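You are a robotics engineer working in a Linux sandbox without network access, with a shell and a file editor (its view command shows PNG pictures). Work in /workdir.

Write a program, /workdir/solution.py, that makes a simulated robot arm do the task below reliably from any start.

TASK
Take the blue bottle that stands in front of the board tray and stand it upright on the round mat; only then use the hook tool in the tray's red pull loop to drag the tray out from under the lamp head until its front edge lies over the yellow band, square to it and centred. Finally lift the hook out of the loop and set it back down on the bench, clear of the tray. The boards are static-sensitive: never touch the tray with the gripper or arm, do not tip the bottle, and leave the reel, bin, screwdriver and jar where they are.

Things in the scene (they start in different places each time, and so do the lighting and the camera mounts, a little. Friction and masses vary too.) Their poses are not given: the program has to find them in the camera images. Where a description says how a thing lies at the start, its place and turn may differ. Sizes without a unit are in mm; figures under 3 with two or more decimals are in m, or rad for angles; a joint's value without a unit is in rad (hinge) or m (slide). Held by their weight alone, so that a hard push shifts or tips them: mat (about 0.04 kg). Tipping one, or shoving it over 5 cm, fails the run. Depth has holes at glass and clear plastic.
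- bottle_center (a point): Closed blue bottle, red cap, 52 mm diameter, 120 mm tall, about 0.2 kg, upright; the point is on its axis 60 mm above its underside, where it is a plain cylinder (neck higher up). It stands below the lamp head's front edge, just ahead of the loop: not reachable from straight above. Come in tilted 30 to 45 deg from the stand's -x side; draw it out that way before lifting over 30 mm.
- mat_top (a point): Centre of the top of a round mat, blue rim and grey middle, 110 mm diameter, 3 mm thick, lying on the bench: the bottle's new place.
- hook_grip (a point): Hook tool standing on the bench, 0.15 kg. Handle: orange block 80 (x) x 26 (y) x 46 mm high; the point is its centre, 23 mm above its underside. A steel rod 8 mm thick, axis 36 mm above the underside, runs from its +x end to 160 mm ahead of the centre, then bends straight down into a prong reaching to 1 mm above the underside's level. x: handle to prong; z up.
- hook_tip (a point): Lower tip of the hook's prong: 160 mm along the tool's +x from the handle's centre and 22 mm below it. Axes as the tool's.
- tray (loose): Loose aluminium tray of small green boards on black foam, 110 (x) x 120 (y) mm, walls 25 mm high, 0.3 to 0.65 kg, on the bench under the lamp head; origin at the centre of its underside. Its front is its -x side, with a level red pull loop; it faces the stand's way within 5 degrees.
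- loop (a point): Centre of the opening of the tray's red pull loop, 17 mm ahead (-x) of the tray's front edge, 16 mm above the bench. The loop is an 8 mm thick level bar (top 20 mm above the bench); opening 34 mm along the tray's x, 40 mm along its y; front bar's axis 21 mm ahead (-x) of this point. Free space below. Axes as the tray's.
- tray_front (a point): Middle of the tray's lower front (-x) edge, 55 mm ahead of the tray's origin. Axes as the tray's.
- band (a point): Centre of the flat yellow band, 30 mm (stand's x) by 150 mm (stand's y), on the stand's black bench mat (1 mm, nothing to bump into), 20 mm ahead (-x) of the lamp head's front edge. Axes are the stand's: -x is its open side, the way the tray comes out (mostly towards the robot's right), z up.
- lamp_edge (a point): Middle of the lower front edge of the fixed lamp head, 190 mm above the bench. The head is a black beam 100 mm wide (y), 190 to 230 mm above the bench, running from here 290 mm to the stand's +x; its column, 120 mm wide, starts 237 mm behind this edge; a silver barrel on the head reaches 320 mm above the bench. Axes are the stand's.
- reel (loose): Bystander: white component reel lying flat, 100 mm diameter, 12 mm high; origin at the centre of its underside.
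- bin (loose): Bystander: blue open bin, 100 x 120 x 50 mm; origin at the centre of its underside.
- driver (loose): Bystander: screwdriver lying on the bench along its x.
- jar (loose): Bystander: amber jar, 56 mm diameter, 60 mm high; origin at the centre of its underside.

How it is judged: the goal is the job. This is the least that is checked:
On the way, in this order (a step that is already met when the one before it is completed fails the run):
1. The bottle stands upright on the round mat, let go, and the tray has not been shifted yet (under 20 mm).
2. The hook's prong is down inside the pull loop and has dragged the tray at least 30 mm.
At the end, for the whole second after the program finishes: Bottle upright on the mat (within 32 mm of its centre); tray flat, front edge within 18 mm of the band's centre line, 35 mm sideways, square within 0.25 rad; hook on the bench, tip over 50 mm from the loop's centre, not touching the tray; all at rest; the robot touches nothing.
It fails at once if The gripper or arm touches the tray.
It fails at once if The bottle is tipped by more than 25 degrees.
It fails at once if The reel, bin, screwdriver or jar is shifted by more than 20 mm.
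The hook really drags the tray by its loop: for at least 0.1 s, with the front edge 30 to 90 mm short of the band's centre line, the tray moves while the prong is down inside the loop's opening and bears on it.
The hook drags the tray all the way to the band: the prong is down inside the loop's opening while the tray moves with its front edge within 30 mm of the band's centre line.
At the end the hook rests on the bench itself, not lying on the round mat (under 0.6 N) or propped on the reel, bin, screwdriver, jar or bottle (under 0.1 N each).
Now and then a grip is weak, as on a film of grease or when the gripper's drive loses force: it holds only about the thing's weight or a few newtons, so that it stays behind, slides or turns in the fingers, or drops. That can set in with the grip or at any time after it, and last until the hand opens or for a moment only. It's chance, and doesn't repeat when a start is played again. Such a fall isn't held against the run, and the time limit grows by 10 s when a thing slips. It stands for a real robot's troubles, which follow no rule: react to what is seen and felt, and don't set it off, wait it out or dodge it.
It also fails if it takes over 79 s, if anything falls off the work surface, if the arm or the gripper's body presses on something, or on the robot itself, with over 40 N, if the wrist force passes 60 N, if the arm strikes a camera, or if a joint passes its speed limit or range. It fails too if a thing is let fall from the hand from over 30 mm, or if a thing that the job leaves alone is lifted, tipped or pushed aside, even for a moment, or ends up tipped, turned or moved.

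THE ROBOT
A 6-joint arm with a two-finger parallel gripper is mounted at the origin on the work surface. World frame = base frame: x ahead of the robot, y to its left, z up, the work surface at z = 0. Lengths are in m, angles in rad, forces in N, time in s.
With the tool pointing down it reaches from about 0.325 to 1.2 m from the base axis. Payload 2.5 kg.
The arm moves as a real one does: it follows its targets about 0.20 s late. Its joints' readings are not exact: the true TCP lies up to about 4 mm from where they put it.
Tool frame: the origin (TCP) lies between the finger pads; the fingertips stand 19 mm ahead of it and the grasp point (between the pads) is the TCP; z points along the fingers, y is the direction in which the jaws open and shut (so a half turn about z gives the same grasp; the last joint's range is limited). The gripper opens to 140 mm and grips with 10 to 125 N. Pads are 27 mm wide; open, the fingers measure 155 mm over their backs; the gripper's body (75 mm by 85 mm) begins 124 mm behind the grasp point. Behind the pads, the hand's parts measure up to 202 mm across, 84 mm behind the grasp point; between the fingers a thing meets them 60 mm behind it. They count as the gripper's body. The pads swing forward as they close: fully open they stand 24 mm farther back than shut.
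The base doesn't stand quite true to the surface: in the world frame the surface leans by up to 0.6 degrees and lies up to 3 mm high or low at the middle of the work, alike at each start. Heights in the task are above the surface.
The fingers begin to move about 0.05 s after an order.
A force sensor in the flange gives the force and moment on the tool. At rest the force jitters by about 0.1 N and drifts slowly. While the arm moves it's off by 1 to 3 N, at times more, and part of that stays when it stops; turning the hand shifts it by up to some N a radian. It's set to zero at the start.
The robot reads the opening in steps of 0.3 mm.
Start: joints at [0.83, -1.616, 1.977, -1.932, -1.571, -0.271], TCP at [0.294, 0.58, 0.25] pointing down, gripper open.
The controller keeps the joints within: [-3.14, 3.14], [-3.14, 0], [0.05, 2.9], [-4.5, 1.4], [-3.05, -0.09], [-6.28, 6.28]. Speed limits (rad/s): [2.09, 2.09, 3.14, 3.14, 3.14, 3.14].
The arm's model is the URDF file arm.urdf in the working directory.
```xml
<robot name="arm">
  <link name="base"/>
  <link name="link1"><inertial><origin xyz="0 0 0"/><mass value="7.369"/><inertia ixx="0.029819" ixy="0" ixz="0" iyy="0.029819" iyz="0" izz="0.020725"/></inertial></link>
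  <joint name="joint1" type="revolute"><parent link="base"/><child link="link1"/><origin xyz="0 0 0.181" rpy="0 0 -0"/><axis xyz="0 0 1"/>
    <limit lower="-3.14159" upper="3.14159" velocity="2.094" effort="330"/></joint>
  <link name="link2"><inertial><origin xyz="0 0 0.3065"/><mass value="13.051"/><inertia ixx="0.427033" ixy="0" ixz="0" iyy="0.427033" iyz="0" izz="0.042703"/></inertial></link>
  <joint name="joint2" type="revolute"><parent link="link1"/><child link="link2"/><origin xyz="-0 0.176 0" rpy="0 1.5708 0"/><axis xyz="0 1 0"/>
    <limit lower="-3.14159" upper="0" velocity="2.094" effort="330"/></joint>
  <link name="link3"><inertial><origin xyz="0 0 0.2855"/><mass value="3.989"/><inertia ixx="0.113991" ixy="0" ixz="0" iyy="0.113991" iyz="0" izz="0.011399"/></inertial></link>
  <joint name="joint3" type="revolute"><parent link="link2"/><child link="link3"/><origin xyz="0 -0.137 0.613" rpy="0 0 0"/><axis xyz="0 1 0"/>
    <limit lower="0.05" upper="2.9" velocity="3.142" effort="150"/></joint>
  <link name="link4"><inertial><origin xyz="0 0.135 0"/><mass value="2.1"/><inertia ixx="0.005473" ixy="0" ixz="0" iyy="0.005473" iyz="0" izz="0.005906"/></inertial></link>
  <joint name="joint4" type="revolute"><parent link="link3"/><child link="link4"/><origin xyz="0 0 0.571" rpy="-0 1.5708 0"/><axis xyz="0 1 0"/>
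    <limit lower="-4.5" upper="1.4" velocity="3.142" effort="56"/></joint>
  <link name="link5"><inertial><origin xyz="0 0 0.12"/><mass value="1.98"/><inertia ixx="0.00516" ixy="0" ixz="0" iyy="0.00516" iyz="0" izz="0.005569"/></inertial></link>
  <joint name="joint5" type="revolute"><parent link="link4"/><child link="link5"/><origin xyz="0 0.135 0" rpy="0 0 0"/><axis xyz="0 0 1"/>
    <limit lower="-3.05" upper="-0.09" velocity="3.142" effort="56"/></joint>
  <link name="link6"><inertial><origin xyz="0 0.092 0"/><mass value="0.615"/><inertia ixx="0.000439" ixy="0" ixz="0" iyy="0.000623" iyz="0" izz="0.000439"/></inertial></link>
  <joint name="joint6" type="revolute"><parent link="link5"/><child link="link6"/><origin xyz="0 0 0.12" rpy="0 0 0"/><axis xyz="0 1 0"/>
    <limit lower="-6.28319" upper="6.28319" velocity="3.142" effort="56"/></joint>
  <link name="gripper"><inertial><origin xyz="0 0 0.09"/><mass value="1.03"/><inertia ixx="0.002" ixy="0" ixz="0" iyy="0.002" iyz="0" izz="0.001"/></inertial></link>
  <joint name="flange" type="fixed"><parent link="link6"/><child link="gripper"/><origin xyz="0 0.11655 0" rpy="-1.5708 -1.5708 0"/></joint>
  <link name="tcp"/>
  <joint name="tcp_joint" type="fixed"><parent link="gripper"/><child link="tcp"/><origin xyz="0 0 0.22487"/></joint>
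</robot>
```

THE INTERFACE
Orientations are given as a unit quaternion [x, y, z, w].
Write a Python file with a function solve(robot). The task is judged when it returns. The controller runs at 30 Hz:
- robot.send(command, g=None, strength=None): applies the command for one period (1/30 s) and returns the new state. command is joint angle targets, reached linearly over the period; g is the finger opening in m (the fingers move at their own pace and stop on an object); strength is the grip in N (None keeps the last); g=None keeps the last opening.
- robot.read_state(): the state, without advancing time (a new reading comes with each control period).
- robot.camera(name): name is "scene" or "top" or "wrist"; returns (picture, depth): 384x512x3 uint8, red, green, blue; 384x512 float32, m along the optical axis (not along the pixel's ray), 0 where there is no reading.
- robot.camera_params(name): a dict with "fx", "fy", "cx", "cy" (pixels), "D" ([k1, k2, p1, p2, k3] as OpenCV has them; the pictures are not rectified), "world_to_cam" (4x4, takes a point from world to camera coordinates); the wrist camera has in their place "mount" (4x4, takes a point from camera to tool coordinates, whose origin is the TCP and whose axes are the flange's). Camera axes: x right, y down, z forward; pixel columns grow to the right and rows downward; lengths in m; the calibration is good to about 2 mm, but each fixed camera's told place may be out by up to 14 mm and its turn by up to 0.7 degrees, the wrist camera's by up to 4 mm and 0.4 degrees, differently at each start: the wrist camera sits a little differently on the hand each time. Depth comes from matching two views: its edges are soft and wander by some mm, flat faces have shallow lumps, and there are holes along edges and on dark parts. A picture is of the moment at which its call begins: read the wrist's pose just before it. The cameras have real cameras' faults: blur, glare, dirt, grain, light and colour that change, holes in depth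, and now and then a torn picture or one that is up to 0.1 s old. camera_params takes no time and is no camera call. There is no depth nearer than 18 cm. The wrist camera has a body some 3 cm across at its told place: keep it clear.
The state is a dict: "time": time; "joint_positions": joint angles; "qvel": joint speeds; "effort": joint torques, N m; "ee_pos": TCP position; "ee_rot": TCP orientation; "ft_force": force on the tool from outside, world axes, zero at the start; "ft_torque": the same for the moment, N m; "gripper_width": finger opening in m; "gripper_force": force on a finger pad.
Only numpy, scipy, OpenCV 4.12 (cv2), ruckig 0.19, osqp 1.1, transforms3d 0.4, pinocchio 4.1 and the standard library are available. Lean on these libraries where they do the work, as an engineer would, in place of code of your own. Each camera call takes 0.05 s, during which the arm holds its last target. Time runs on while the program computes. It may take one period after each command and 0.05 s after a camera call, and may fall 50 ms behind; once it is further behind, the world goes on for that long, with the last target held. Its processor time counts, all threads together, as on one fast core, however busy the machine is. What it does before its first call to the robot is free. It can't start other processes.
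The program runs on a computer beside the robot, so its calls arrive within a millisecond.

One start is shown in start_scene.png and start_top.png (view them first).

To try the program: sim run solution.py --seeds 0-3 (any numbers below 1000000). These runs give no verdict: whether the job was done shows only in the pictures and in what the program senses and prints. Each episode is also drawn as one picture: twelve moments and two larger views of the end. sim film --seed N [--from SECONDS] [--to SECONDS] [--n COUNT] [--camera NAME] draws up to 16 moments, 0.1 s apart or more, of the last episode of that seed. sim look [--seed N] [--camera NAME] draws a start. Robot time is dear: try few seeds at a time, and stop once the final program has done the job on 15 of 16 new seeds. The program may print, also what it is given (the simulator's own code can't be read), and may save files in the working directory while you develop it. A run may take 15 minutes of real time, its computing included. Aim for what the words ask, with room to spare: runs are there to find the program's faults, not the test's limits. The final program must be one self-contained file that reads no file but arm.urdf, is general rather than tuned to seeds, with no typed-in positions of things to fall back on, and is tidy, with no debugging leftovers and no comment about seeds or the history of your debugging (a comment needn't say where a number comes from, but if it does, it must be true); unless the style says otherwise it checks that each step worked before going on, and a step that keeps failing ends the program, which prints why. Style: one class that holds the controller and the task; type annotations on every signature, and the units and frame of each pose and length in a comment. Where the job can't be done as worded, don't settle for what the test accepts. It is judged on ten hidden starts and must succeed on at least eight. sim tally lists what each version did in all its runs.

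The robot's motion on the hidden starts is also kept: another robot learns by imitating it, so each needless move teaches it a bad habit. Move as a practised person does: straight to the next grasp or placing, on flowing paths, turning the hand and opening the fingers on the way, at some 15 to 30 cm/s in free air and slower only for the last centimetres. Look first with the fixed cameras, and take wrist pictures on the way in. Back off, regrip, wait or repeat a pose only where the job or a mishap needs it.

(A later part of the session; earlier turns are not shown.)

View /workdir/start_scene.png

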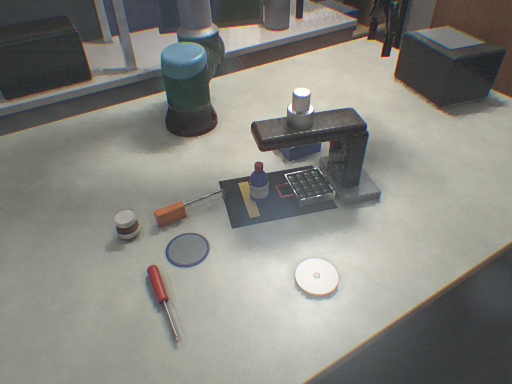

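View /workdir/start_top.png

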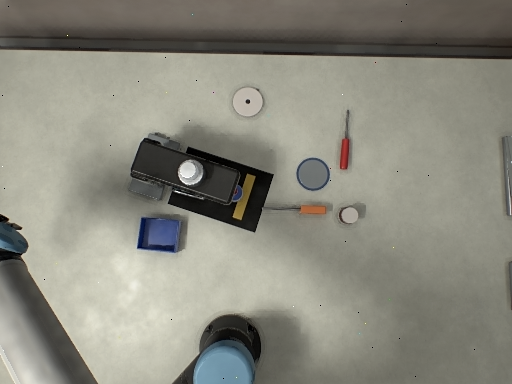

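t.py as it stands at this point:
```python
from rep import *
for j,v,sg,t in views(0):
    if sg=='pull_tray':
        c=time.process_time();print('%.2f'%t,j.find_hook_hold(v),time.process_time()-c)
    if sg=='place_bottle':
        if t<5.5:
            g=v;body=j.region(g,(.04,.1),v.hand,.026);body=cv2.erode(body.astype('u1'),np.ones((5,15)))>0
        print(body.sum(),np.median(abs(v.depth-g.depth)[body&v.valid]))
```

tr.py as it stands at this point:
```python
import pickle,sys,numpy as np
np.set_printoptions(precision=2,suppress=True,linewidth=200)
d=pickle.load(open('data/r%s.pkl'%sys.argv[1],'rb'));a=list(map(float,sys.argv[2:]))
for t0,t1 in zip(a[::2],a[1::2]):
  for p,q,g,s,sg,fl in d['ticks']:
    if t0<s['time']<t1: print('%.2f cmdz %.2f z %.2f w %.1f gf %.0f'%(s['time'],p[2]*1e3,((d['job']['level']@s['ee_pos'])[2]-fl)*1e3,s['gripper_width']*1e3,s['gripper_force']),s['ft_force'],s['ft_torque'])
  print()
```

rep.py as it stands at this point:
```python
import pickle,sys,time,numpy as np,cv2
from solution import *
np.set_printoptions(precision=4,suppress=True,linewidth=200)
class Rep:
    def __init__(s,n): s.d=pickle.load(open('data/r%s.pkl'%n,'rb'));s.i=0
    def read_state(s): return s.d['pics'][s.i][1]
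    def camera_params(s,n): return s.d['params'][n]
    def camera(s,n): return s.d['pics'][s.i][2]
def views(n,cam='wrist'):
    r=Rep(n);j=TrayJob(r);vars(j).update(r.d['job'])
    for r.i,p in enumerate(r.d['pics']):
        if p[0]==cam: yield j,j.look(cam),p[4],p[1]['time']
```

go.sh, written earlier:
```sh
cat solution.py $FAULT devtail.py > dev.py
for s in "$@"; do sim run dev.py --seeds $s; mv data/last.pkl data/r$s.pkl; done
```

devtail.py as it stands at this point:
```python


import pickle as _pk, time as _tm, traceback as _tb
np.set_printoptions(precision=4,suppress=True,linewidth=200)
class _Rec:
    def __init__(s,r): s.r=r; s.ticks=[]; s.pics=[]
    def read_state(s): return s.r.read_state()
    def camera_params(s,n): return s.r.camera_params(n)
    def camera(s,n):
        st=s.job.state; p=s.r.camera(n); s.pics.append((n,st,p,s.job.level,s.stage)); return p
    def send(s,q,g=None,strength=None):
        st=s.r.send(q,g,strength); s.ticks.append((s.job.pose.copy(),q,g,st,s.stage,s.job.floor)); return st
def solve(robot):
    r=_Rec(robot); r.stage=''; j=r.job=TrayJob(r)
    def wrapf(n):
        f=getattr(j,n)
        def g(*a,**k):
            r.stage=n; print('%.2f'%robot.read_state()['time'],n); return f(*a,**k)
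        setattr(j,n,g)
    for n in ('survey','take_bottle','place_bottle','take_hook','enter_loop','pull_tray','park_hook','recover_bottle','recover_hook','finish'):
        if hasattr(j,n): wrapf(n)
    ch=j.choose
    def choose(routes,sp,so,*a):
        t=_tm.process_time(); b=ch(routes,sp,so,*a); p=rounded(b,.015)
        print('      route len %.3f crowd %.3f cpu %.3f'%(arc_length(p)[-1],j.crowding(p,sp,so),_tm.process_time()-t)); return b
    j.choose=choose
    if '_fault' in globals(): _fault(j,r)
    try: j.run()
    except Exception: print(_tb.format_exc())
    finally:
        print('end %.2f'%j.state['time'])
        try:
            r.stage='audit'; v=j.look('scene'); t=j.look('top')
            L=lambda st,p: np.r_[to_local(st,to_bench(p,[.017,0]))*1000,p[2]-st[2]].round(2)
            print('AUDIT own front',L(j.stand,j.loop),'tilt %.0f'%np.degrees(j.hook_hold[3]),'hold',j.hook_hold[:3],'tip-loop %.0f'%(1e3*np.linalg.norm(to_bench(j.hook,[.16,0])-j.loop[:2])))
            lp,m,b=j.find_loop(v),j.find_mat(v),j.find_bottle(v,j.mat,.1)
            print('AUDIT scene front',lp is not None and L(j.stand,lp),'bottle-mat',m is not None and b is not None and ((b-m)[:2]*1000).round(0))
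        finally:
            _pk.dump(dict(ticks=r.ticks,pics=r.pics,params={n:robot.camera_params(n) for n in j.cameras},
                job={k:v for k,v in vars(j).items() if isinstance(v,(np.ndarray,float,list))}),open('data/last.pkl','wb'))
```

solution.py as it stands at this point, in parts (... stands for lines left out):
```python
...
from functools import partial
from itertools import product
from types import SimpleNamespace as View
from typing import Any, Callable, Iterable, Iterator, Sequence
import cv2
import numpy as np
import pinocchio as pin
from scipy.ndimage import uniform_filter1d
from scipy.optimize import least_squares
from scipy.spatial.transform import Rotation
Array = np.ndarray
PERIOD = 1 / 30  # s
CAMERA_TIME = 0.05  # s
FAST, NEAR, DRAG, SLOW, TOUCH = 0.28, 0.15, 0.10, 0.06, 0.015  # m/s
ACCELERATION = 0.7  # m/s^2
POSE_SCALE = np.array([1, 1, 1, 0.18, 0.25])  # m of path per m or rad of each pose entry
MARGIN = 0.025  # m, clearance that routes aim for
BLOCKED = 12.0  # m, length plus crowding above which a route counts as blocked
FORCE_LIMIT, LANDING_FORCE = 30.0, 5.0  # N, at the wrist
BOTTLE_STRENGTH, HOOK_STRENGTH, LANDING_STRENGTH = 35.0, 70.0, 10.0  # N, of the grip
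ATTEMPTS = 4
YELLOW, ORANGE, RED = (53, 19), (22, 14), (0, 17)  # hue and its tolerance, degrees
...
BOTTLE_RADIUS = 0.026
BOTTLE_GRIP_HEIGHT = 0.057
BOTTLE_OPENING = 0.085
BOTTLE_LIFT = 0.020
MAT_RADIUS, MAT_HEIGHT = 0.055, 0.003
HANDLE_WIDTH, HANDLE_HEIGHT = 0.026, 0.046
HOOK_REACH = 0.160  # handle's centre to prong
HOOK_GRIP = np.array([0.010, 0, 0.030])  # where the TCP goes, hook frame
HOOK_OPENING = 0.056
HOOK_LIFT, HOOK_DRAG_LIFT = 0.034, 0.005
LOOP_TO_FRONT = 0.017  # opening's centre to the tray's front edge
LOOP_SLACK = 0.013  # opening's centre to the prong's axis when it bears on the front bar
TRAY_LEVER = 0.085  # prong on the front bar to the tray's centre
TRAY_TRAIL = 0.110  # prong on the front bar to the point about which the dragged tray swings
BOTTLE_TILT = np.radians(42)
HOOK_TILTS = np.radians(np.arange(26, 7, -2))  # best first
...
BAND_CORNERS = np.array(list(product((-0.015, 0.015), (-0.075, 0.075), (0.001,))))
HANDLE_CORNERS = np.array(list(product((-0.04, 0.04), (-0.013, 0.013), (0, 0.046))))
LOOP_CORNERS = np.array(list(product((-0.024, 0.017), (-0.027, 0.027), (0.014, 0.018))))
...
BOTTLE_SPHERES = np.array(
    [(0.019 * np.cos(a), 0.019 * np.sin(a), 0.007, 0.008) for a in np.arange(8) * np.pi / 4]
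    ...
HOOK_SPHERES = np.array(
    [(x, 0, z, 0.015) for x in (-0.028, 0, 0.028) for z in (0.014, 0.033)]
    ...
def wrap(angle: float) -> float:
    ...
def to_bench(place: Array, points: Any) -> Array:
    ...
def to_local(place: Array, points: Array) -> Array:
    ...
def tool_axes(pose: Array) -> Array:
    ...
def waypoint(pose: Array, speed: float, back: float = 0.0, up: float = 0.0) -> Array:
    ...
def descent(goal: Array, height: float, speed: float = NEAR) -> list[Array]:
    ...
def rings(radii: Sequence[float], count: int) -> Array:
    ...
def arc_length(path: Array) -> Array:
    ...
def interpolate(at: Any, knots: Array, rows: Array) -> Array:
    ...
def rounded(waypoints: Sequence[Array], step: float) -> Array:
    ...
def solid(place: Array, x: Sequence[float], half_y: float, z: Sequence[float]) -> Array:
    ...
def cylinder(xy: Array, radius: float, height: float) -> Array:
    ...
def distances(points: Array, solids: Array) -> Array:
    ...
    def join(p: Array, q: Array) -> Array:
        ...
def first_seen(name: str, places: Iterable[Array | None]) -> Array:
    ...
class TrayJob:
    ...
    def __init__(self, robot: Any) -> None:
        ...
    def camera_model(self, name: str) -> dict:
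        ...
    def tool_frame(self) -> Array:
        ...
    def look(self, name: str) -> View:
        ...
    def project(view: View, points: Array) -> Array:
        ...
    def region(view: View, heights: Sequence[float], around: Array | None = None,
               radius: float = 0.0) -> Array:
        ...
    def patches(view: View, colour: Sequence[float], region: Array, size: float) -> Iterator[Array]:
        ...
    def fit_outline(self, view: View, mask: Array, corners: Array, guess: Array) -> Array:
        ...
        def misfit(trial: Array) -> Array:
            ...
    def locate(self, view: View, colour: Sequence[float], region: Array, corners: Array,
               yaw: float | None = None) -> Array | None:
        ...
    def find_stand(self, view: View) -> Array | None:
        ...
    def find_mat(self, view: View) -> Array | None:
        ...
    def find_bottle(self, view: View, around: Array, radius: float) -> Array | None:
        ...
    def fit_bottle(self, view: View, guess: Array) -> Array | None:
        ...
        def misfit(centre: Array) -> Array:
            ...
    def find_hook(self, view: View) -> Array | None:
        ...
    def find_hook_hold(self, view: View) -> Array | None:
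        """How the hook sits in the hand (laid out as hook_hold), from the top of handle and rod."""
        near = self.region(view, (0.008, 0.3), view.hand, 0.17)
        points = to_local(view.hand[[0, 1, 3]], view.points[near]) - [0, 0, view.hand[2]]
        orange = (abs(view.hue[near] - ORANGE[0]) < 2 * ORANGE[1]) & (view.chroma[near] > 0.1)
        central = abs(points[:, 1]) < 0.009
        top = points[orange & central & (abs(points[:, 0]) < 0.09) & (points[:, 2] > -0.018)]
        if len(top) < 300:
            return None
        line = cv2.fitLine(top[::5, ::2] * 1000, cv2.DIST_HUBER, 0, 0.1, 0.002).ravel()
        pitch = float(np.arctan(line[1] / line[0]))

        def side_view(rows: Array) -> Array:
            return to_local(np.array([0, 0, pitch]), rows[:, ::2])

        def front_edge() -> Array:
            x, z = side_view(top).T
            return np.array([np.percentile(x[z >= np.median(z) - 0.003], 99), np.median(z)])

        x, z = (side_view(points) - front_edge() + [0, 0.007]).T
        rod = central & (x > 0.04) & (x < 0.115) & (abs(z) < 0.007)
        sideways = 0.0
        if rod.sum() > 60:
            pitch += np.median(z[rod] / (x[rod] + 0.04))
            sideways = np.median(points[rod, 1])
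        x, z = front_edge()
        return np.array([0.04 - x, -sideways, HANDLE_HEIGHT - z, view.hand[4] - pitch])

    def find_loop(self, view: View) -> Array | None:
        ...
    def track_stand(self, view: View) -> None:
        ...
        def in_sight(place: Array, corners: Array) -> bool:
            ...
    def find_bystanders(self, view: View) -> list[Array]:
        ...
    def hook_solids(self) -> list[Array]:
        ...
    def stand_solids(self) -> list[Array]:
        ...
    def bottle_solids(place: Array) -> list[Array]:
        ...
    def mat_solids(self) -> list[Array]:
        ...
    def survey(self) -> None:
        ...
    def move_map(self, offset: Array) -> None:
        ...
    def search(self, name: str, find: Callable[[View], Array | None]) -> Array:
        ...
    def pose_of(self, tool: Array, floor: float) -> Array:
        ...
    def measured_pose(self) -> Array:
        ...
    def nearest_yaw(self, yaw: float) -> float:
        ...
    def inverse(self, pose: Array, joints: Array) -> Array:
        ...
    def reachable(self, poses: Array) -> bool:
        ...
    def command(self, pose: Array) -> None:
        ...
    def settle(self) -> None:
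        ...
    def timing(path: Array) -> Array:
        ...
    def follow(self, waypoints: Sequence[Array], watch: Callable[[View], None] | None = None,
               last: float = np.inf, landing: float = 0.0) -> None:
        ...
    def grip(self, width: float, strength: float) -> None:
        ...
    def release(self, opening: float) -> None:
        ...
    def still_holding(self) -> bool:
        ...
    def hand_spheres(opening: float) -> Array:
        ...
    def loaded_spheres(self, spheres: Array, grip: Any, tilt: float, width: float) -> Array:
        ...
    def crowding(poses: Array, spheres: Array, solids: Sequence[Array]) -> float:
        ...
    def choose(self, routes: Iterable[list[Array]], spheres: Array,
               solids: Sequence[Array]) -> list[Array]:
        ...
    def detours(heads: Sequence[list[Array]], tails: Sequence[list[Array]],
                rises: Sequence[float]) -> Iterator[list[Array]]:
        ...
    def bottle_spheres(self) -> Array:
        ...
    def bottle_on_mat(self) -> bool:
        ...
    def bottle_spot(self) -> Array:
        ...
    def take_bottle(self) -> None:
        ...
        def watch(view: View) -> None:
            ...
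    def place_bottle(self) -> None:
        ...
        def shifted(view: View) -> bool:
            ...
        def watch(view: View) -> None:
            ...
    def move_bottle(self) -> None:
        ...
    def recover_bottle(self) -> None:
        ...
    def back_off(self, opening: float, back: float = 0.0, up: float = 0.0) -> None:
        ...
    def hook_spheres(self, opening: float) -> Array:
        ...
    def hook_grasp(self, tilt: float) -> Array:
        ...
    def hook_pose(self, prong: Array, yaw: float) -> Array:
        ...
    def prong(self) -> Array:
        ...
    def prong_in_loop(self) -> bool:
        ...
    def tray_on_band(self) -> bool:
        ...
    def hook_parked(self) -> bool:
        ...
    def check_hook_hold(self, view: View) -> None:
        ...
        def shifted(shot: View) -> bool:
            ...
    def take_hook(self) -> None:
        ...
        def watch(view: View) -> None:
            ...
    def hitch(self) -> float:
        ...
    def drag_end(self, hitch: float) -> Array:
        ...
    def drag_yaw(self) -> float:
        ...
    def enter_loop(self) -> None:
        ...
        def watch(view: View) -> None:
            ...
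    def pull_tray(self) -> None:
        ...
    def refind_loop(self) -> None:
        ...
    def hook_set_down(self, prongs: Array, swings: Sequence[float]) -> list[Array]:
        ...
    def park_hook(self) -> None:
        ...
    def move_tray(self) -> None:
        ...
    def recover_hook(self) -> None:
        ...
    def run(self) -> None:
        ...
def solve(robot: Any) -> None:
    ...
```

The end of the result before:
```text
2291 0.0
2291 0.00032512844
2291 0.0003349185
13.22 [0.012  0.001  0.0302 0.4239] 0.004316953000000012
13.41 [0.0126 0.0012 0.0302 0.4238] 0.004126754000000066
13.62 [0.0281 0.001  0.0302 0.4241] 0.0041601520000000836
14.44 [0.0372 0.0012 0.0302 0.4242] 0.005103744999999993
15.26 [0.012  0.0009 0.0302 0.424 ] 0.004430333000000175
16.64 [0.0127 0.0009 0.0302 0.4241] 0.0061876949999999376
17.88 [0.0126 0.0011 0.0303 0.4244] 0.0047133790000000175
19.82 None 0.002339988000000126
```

```bash
cd /workdir; python3 - <<'E'
s=open('solution.py').read()
a=s.index("        orange = (abs(view.hue[near]");b=s.index("        if len(top) < 300")
s=s[:a]+'''        central = abs(points[:, 1]) < 0.009
        top = points[central & (abs(points[:, 0]) < 0.06) & (points[:, 2] > -0.018)]
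'''+s[b:]
s=s.replace("cv2.DIST_HUBER, 0, 0.1, 0.002","cv2.DIST_WELSCH, 0, 0.1, 0.002")
open('solution.py','w').write(s)
E
OMP_NUM_THREADS=1 python3 t.py; bash go.sh 4 13
```

```text
2291 0.0
2291 0.00032512844
2291 0.0003349185
13.22 [0.0117 0.001  0.0303 0.4236] 0.007997203999999813
13.41 [0.0126 0.0012 0.0303 0.4237] 0.006107740000000028
13.62 [0.0127 0.0009 0.0303 0.4239] 0.006762748999999957
14.44 [0.012  0.001  0.0303 0.4242] 0.007305984000000043
15.26 [0.012  0.0009 0.0303 0.424 ] 0.007227722999999964
16.64 [0.0127 0.0009 0.0303 0.4238] 0.006185915000000097
17.88 [0.0125 0.0011 0.0303 0.4242] 0.005206156000000073
19.82 None 0.0022878129999999164
seed 4: ran (21.57 s, 0.31 s of it while the program computed)
  peaks (forces smoothed over 0.04 s; joint_speed as a share of its limit): {'wrist_N': 13.75, 'joint_speed': 0.53}
  printed:
    0.06 survey
    0.62 take_bottle
          route len 0.879 crowd 0.001 cpu 0.016
    5.51 place_bottle
          route len 0.296 crowd 0.055 cpu 0.044
    8.19 pull_tray
    8.19 take_hook
          route len 0.538 crowd 1.995 cpu 0.052
    12.18 enter_loop
          route len 0.330 crowd 0.030 cpu 0.024
    16.99 park_hook
          route len 0.111 crowd 0.000 cpu 0.004
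    Done: bottle on the mat, tray on the band, hook on the bench.
    end 19.84
    AUDIT own front [3.96 1.21 0.01] tilt 20 hold [0.0121 0.0004 0.0331] tip-loop 85
    AUDIT scene front [ 3.66 -1.26  0.  ] bottle-mat [-3. -0.]
seed 4 drawn, picture: /workdir/pics/film_13_4.png
1 run
seed 13: stopped at 22.21 s: the program stopped with an error, or used up its computing time (22.21 s, 0.14 s of it while the program computed)
  peaks (forces smoothed over 0.04 s; joint_speed as a share of its limit): {'wrist_N': 15.11, 'joint_speed': 0.56}
  printed:
    Traceback (most recent call last):
      File "/workdir/dev.py", line 1107, in solve
        _pk.dump(dict(ticks=r.ticks,pics=r.pics,params={n:robot.camera_params(n) for n in j.cameras},
        ~~~~~~~~^^^^^^^^^^^^^^^^^^^^^^^^^^^^^^^^^^^^^^^^^^^^^^^^^^^^^^^^^^^^^^^^^^^^^^^^^^^^^^^^^^^^^
    OSError: [Errno 27] File too large
    0.00 survey
    0.49 take_bottle
          route len 0.739 crowd 0.000 cpu 0.004
    4.88 place_bottle
          route len 0.327 crowd 0.000 cpu 0.008
    7.56 pull_tray
    7.56 take_hook
          route len 0.734 crowd 2.654 cpu 0.052
    12.44 enter_loop
          route len 0.667 crowd 0.030 cpu 0.088
    19.04 park_hook
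          route len 0.107 crowd 0.000 cpu 0.008
    Done: bottle on the mat, tray on the band, hook on the bench.
    end 21.86
    AUDIT own front [ 5.34  2.49 -0.03] tilt 25 hold [0.0122 0.0028 0.0332] tip-loop 85
    AUDIT scene front [ 5.27  2.54 -0.05] bottle-mat [ 2. -2.]
seed 13 drawn, picture: /workdir/pics/film_14_13.png
1 run
```

```bash
cd /workdir; python3 - <<'E'
s=open('devtail.py').read()
s=s.replace("_pk.dump(dict(","blob=_pk.dumps(dict(").replace("""),open('data/last.pkl','wb'))""","""))
            for i in range(0,len(blob),20000000): open('data/part%02d'%(i//20000000),'wb').write(blob[i:i+20000000])""")
open('devtail.py','w').write(s)
E
sed -i 's#mv data/last.pkl data/r$s.pkl#cat data/part* > data/r$s.pkl; rm data/part*#' go.sh; df -h . | tail -1
python3 show.py 4 11 20; python3 tr.py 4 5.1 5.6 7.7 8.2 11.7 12.3 18.4 19.0
cat > t.py <<'E'
from rep import *
for n in (0,4):
 for j,v,sg,t in views(n):
    lp=j.find_loop(v)
    if lp is None or t<6: continue
    P=to_local(lp,v.points[j.region(v,(.010,.03),lp,.08)])
    w=P[(abs(P[:,1])>.035)&(abs(P[:,1])<.055)&(P[:,2]<.02)&(P[:,0]<.025)];b=P[(P[:,0]<-.012)&(abs(P[:,1])>.009)&(abs(P[:,1])<.017)&(P[:,2]>.014)&(P[:,2]<.022)]
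    print(n,'%.2f'%t,sg,lp,'wall',np.median(w[:,0]).round(4),'bar',np.median(b[:,0]).round(4),'prong',to_local(lp,to_bench(v.hand[[0,1,3]],[.148,0])))
E
python3 t.py 2>/dev/null
```

View /workdir/pics/film_13_4.png

View /workdir/pics/film_14_13.png

```text
/dev/vda        252G  2.8G   79G   4% /
5.11 cmdz 57.22 z 65.49 w 84.9 gf 0 [-0.25  0.31 -2.85] [-1.44  0.79 -0.  ]
5.14 cmdz 57.05 z 63.66 w 84.9 gf 0 [ 0.18  0.73 -2.5 ] [-1.44  0.78 -0.01]
5.17 cmdz 57.00 z 62.11 w 84.9 gf 0 [ 0.18  0.36 -2.22] [-1.43  0.77 -0.  ]
5.21 cmdz 57.00 z 60.87 w 84.9 gf 0 [ 0.49 -0.03 -2.51] [-1.44  0.78 -0.01]
5.24 cmdz 57.80 z 59.94 w 84.9 gf 0 [ 0.6  -0.02 -2.67] [-1.44  0.77 -0.01]
5.28 cmdz 57.80 z 59.19 w 82.7 gf 0 [ 0.1  -0.27 -2.04] [-1.46  0.77 -0.02]
5.31 cmdz 57.80 z 58.68 w 75.2 gf 0 [ 0.19 -0.21 -2.06] [-1.45  0.78 -0.02]
5.34 cmdz 57.80 z 58.38 w 66.9 gf 0 [-0.19 -0.54 -2.02] [-1.44  0.78 -0.01]
5.38 cmdz 57.80 z 58.19 w 58.6 gf 0 [-0.35 -0.   -1.87] [-1.43  0.77 -0.01]
5.41 cmdz 57.80 z 58.07 w 50.6 gf 23 [-5.09 -2.23 15.9 ] [ 1.75 -0.24  0.61]
5.44 cmdz 57.80 z 58.26 w 50.1 gf 35 [-2.97 -1.14  5.78] [-0.11  0.58  0.4 ]
5.47 cmdz 57.80 z 58.24 w 50.1 gf 35 [-2.33 -1.58  6.33] [-0.02  0.53  0.38]
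5.51 cmdz 57.80 z 58.23 w 50.1 gf 35 [-2.58 -1.37  7.02] [-0.02  0.53  0.37]
5.59 cmdz 57.92 z 58.23 w 50.1 gf 35 [-2.42 -1.5   7.21] [0.03 0.51 0.37]

7.71 cmdz 62.58 z 68.18 w 50.1 gf 35 [ 0.59 -0.25 -3.46] [-1.9   1.01 -0.01]
7.74 cmdz 62.17 z 66.99 w 50.1 gf 35 [ 0.32 -0.36 -4.13] [-1.89  1.   -0.01]
7.78 cmdz 61.84 z 65.94 w 50.1 gf 35 [ 0.19 -0.59 -4.26] [-1.89  1.01 -0.01]
7.81 cmdz 61.59 z 65.05 w 50.1 gf 35 [ 0.61 -0.2  -4.51] [-1.87  0.99 -0.01]
7.84 cmdz 61.43 z 64.26 w 50.1 gf 35 [ 0.51  0.03 -4.09] [-1.87  0.99 -0.  ]
7.88 cmdz 61.31 z 63.60 w 50.1 gf 35 [ 0.81  0.11 -4.04] [-1.87  0.99 -0.02]
7.91 cmdz 61.24 z 63.04 w 50.1 gf 35 [ 0.27  0.54 -4.15] [-1.86  0.99 -0.01]
7.94 cmdz 61.22 z 62.59 w 50.1 gf 35 [ 0.2   0.5  -3.95] [-1.85  0.99 -0.01]
7.97 cmdz 61.22 z 62.23 w 50.1 gf 35 [ 0.12  0.43 -4.39] [-1.85  0.99 -0.01]
8.01 cmdz 61.22 z 61.94 w 52.3 gf 0 [-0.13  0.46 -2.23] [-1.45  0.82  0.03]
8.04 cmdz 61.22 z 61.77 w 60.1 gf 0 [ 0.23  0.22 -1.95] [-1.43  0.77 -0.01]
8.07 cmdz 61.22 z 61.64 w 68.4 gf 0 [ 0.08  0.03 -1.95] [-1.43  0.77 -0.01]
8.11 cmdz 61.22 z 61.54 w 76.6 gf 0 [ 0.05  0.16 -1.68] [-1.43  0.76 -0.01]
8.14 cmdz 61.22 z 61.47 w 83.8 gf 0 [ 0.38  0.04 -1.54] [-1.42  0.78  0.  ]

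11.72 cmdz 30.85 z 44.97 w 56.1 gf 0 [ 0.19  3.97 -1.22] [0.16 0.83 0.01]
11.76 cmdz 30.30 z 41.96 w 56.1 gf 0 [-0.01  4.19 -1.52] [0.17 0.84 0.01]
11.79 cmdz 30.08 z 39.43 w 56.1 gf 0 [ 0.31  3.23 -0.77] [ 0.16  0.83 -0.  ]
11.82 cmdz 30.00 z 37.21 w 56.1 gf 0 [-0.3   3.52 -0.97] [0.17 0.86 0.02]
11.86 cmdz 30.00 z 35.41 w 56.1 gf 0 [-0.32  3.15 -0.84] [0.18 0.85 0.01]
11.89 cmdz 30.80 z 34.01 w 56.1 gf 0 [-0.65  3.25 -0.48] [0.17 0.84 0.01]
11.93 cmdz 30.80 z 32.98 w 53.8 gf 0 [-0.49  3.21 -0.21] [0.17 0.83 0.01]
11.96 cmdz 30.80 z 32.26 w 46.0 gf 0 [-0.13  3.38 -0.41] [0.17 0.84 0.01]
11.99 cmdz 30.80 z 31.79 w 37.8 gf 0 [-0.01  3.37 -0.7 ] [0.18 0.83 0.01]
12.03 cmdz 30.80 z 31.48 w 29.5 gf 0 [-0.16  3.24 -0.91] [0.17 0.82 0.01]
12.06 cmdz 30.80 z 31.55 w 24.0 gf 68 [3.75 1.9  4.4 ] [-0.16 -0.16 -0.09]
12.09 cmdz 30.80 z 31.61 w 24.0 gf 70 [-4.03  4.9  12.63] [0.55 0.57 0.12]
12.12 cmdz 30.80 z 31.60 w 24.0 gf 70 [-3.3   4.87 11.01] [0.55 0.53 0.12]
12.21 cmdz 30.92 z 31.62 w 24.0 gf 70 [-4.01  4.9  12.59] [0.61 0.51 0.12]
12.24 cmdz 31.24 z 31.65 w 24.0 gf 70 [-3.47  5.14 12.52] [0.62 0.51 0.13]
12.28 cmdz 31.95 z 31.68 w 24.0 gf 70 [-2.95  4.73 11.77] [0.57 0.46 0.11]

18.41 cmdz 34.23 z 38.82 w 24.0 gf 69 [ 0.15 -1.27 -1.68] [-1.    0.22 -0.02]
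18.44 cmdz 33.87 z 37.85 w 24.0 gf 69 [ 0.69 -1.12 -1.93] [-1.    0.21 -0.  ]
18.48 cmdz 33.58 z 37.01 w 24.0 gf 69 [ 0.35 -0.16 -2.02] [-0.99  0.23 -0.01]
18.51 cmdz 33.38 z 36.26 w 24.0 gf 69 [ 0.99 -0.98 -2.05] [-1.    0.21 -0.01]
18.54 cmdz 33.23 z 35.61 w 24.0 gf 69 [ 0.51 -0.45 -2.01] [-1.    0.22 -0.02]
18.57 cmdz 33.14 z 35.08 w 24.0 gf 69 [ 0.02 -1.04 -2.45] [-1.    0.22 -0.01]
18.61 cmdz 33.10 z 34.62 w 24.0 gf 69 [ 0.42 -0.9  -2.09] [-1.    0.22 -0.01]
18.64 cmdz 33.09 z 34.25 w 24.0 gf 69 [ 0.62 -0.9  -2.28] [-0.99  0.22 -0.01]
18.68 cmdz 33.09 z 33.94 w 24.0 gf 69 [ 0.21 -0.82 -2.07] [-1.    0.22 -0.01]
18.71 cmdz 33.09 z 33.71 w 26.3 gf 3 [ 0.62 -0.95 -1.78] [-0.93  0.18 -0.02]
18.74 cmdz 33.09 z 33.55 w 33.7 gf 0 [ 0.59 -0.66 -0.87] [-0.82  0.18 -0.01]
18.77 cmdz 33.09 z 33.44 w 42.0 gf 0 [ 0.52 -1.03 -0.57] [-0.82  0.17 -0.01]
18.81 cmdz 33.09 z 33.36 w 50.3 gf 0 [ 0.58 -1.07 -0.58] [-0.81  0.19 -0.01]
18.84 cmdz 33.21 z 33.29 w 55.5 gf 0 [ 0.32 -0.73 -0.58] [-0.82  0.19 -0.01]
18.88 cmdz 33.53 z 33.25 w 56.1 gf 0 [ 0.28 -0.78 -0.24] [-0.82  0.18 -0.  ]
18.91 cmdz 34.23 z 33.23 w 56.1 gf 0 [ 0.51 -0.94 -0.48] [-0.82  0.18 -0.01]
18.94 cmdz 35.48 z 33.28 w 56.1 gf 0 [ 0.36 -1.06 -0.5 ] [-0.83  0.19 -0.  ]
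18.98 cmdz 37.42 z 33.43 w 56.1 gf 0 [ 0.14 -0.93 -0.92] [-0.83  0.19 -0.01]

0 6.97 place_bottle [0.5776 0.1622 1.0964] wall 0.0155 bar -0.0236 prong [-0.1015 -0.166 ]
0 8.43 take_hook [0.5751 0.1638 1.1155] wall 0.0156 bar -0.0249 prong [-0.1633 -0.203 ]
0 13.62 pull_tray [0.5779 0.166  1.0962] wall 0.0137 bar -0.0261 prong [-0.0392  0.0131]
0 14.44 pull_tray [0.5775 0.1653 1.1036] wall 0.015 bar -0.0249 prong [-0.0012  0.0004]
0 15.26 pull_tray [0.5644 0.1446 1.0866] wall 0.0147 bar -0.0246 prong [-0.0171  0.0016]
0 16.64 pull_tray [0.5116 0.0609 1.0495] wall 0.0147 bar -0.0247 prong [-0.017   0.0018]
4 6.62 place_bottle [0.6039 0.0777 1.0338] wall 0.0164 bar -0.0226 prong [ 0.0502 -0.0915]
4 6.97 place_bottle [0.6033 0.0768 1.0227] wall 0.017 bar -0.0221 prong [ 0.008  -0.1289]
4 7.19 place_bottle [0.6029 0.0757 1.032 ] wall 0.0177 bar -0.0222 prong [-0.0343 -0.1462]
4 8.14 place_bottle [0.6031 0.0763 1.0255] wall 0.0173 bar -0.0228 prong [-0.0919 -0.1665]
4 10.69 take_hook [0.6036 0.0783 1.0205] wall 0.0144 bar -0.0259 prong [-0.1295 -0.0858]
4 10.91 take_hook [0.603  0.0783 1.024 ] wall 0.0148 bar -0.0252 prong [-0.1296 -0.0693]
4 11.12 take_hook [0.6031 0.0783 1.0247] wall 0.015 bar -0.0244 prong [-0.1301 -0.0625]
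4 11.34 take_hook [0.6031 0.0781 1.0228] wall 0.0145 bar -0.0249 prong [-0.1305 -0.0617]
4 12.12 take_hook [0.6043 0.0793 1.026 ] wall 0.0132 bar -0.0268 prong [-0.1329 -0.0605]
4 12.54 enter_loop [0.6046 0.0791 1.0359] wall 0.0137 bar -0.0266 prong [-0.1334 -0.058 ]
4 12.89 enter_loop [0.6037 0.0791 1.0233] wall 0.0142 bar -0.0259 prong [-0.1215 -0.0604]
4 14.24 enter_loop [0.6039 0.0799 1.0283] wall 0.0143 bar -0.0248 prong [-0.0368 -0.001 ]
4 14.46 enter_loop [0.6035 0.0795 1.0235] wall 0.0148 bar -0.0242 prong [-0.0168  0.0005]
4 15.28 enter_loop [0.6032 0.0784 1.0305] wall 0.016 bar -0.0236 prong [-0.0065  0.0025]
4 15.49 enter_loop [0.602  0.076  1.0309] wall 0.0155 bar -0.0242 prong [-0.0159  0.002 ]
4 15.71 enter_loop [0.5943 0.0622 1.0346] wall 0.0156 bar -0.024 prong [-0.0158  0.0016]
4 15.93 enter_loop [0.5855 0.0456 1.0413] wall 0.0157 bar -0.0238 prong [-0.0157  0.0017]
4 16.14 enter_loop [0.5758 0.0275 1.0843] wall 0.0156 bar -0.0242 prong [-0.0157  0.0022]
4 16.36 enter_loop [0.5661 0.0089 1.0891] wall 0.0154 bar -0.0246 prong [-0.0161  0.0022]
4 16.94 enter_loop [ 0.5485 -0.0226  1.0907] wall 0.0153 bar -0.0244 prong [-0.016   0.0015]
4 17.36 park_hook [ 0.5483 -0.0226  1.0913] wall 0.0154 bar -0.0247 prong [-0.0148  0.0014]
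4 17.57 park_hook [ 0.5478 -0.0228  1.0727] wall 0.0155 bar -0.0246 prong [-0.0123  0.0063]
4 17.79 park_hook [ 0.5465 -0.0229  1.0943] wall 0.0156 bar -0.0235 prong [-0.0165  0.0316]
4 19.84 park_hook [ 0.5474 -0.0231  1.0729] wall 0.0159 bar -0.0237 prong [-0.0329  0.0775]
```

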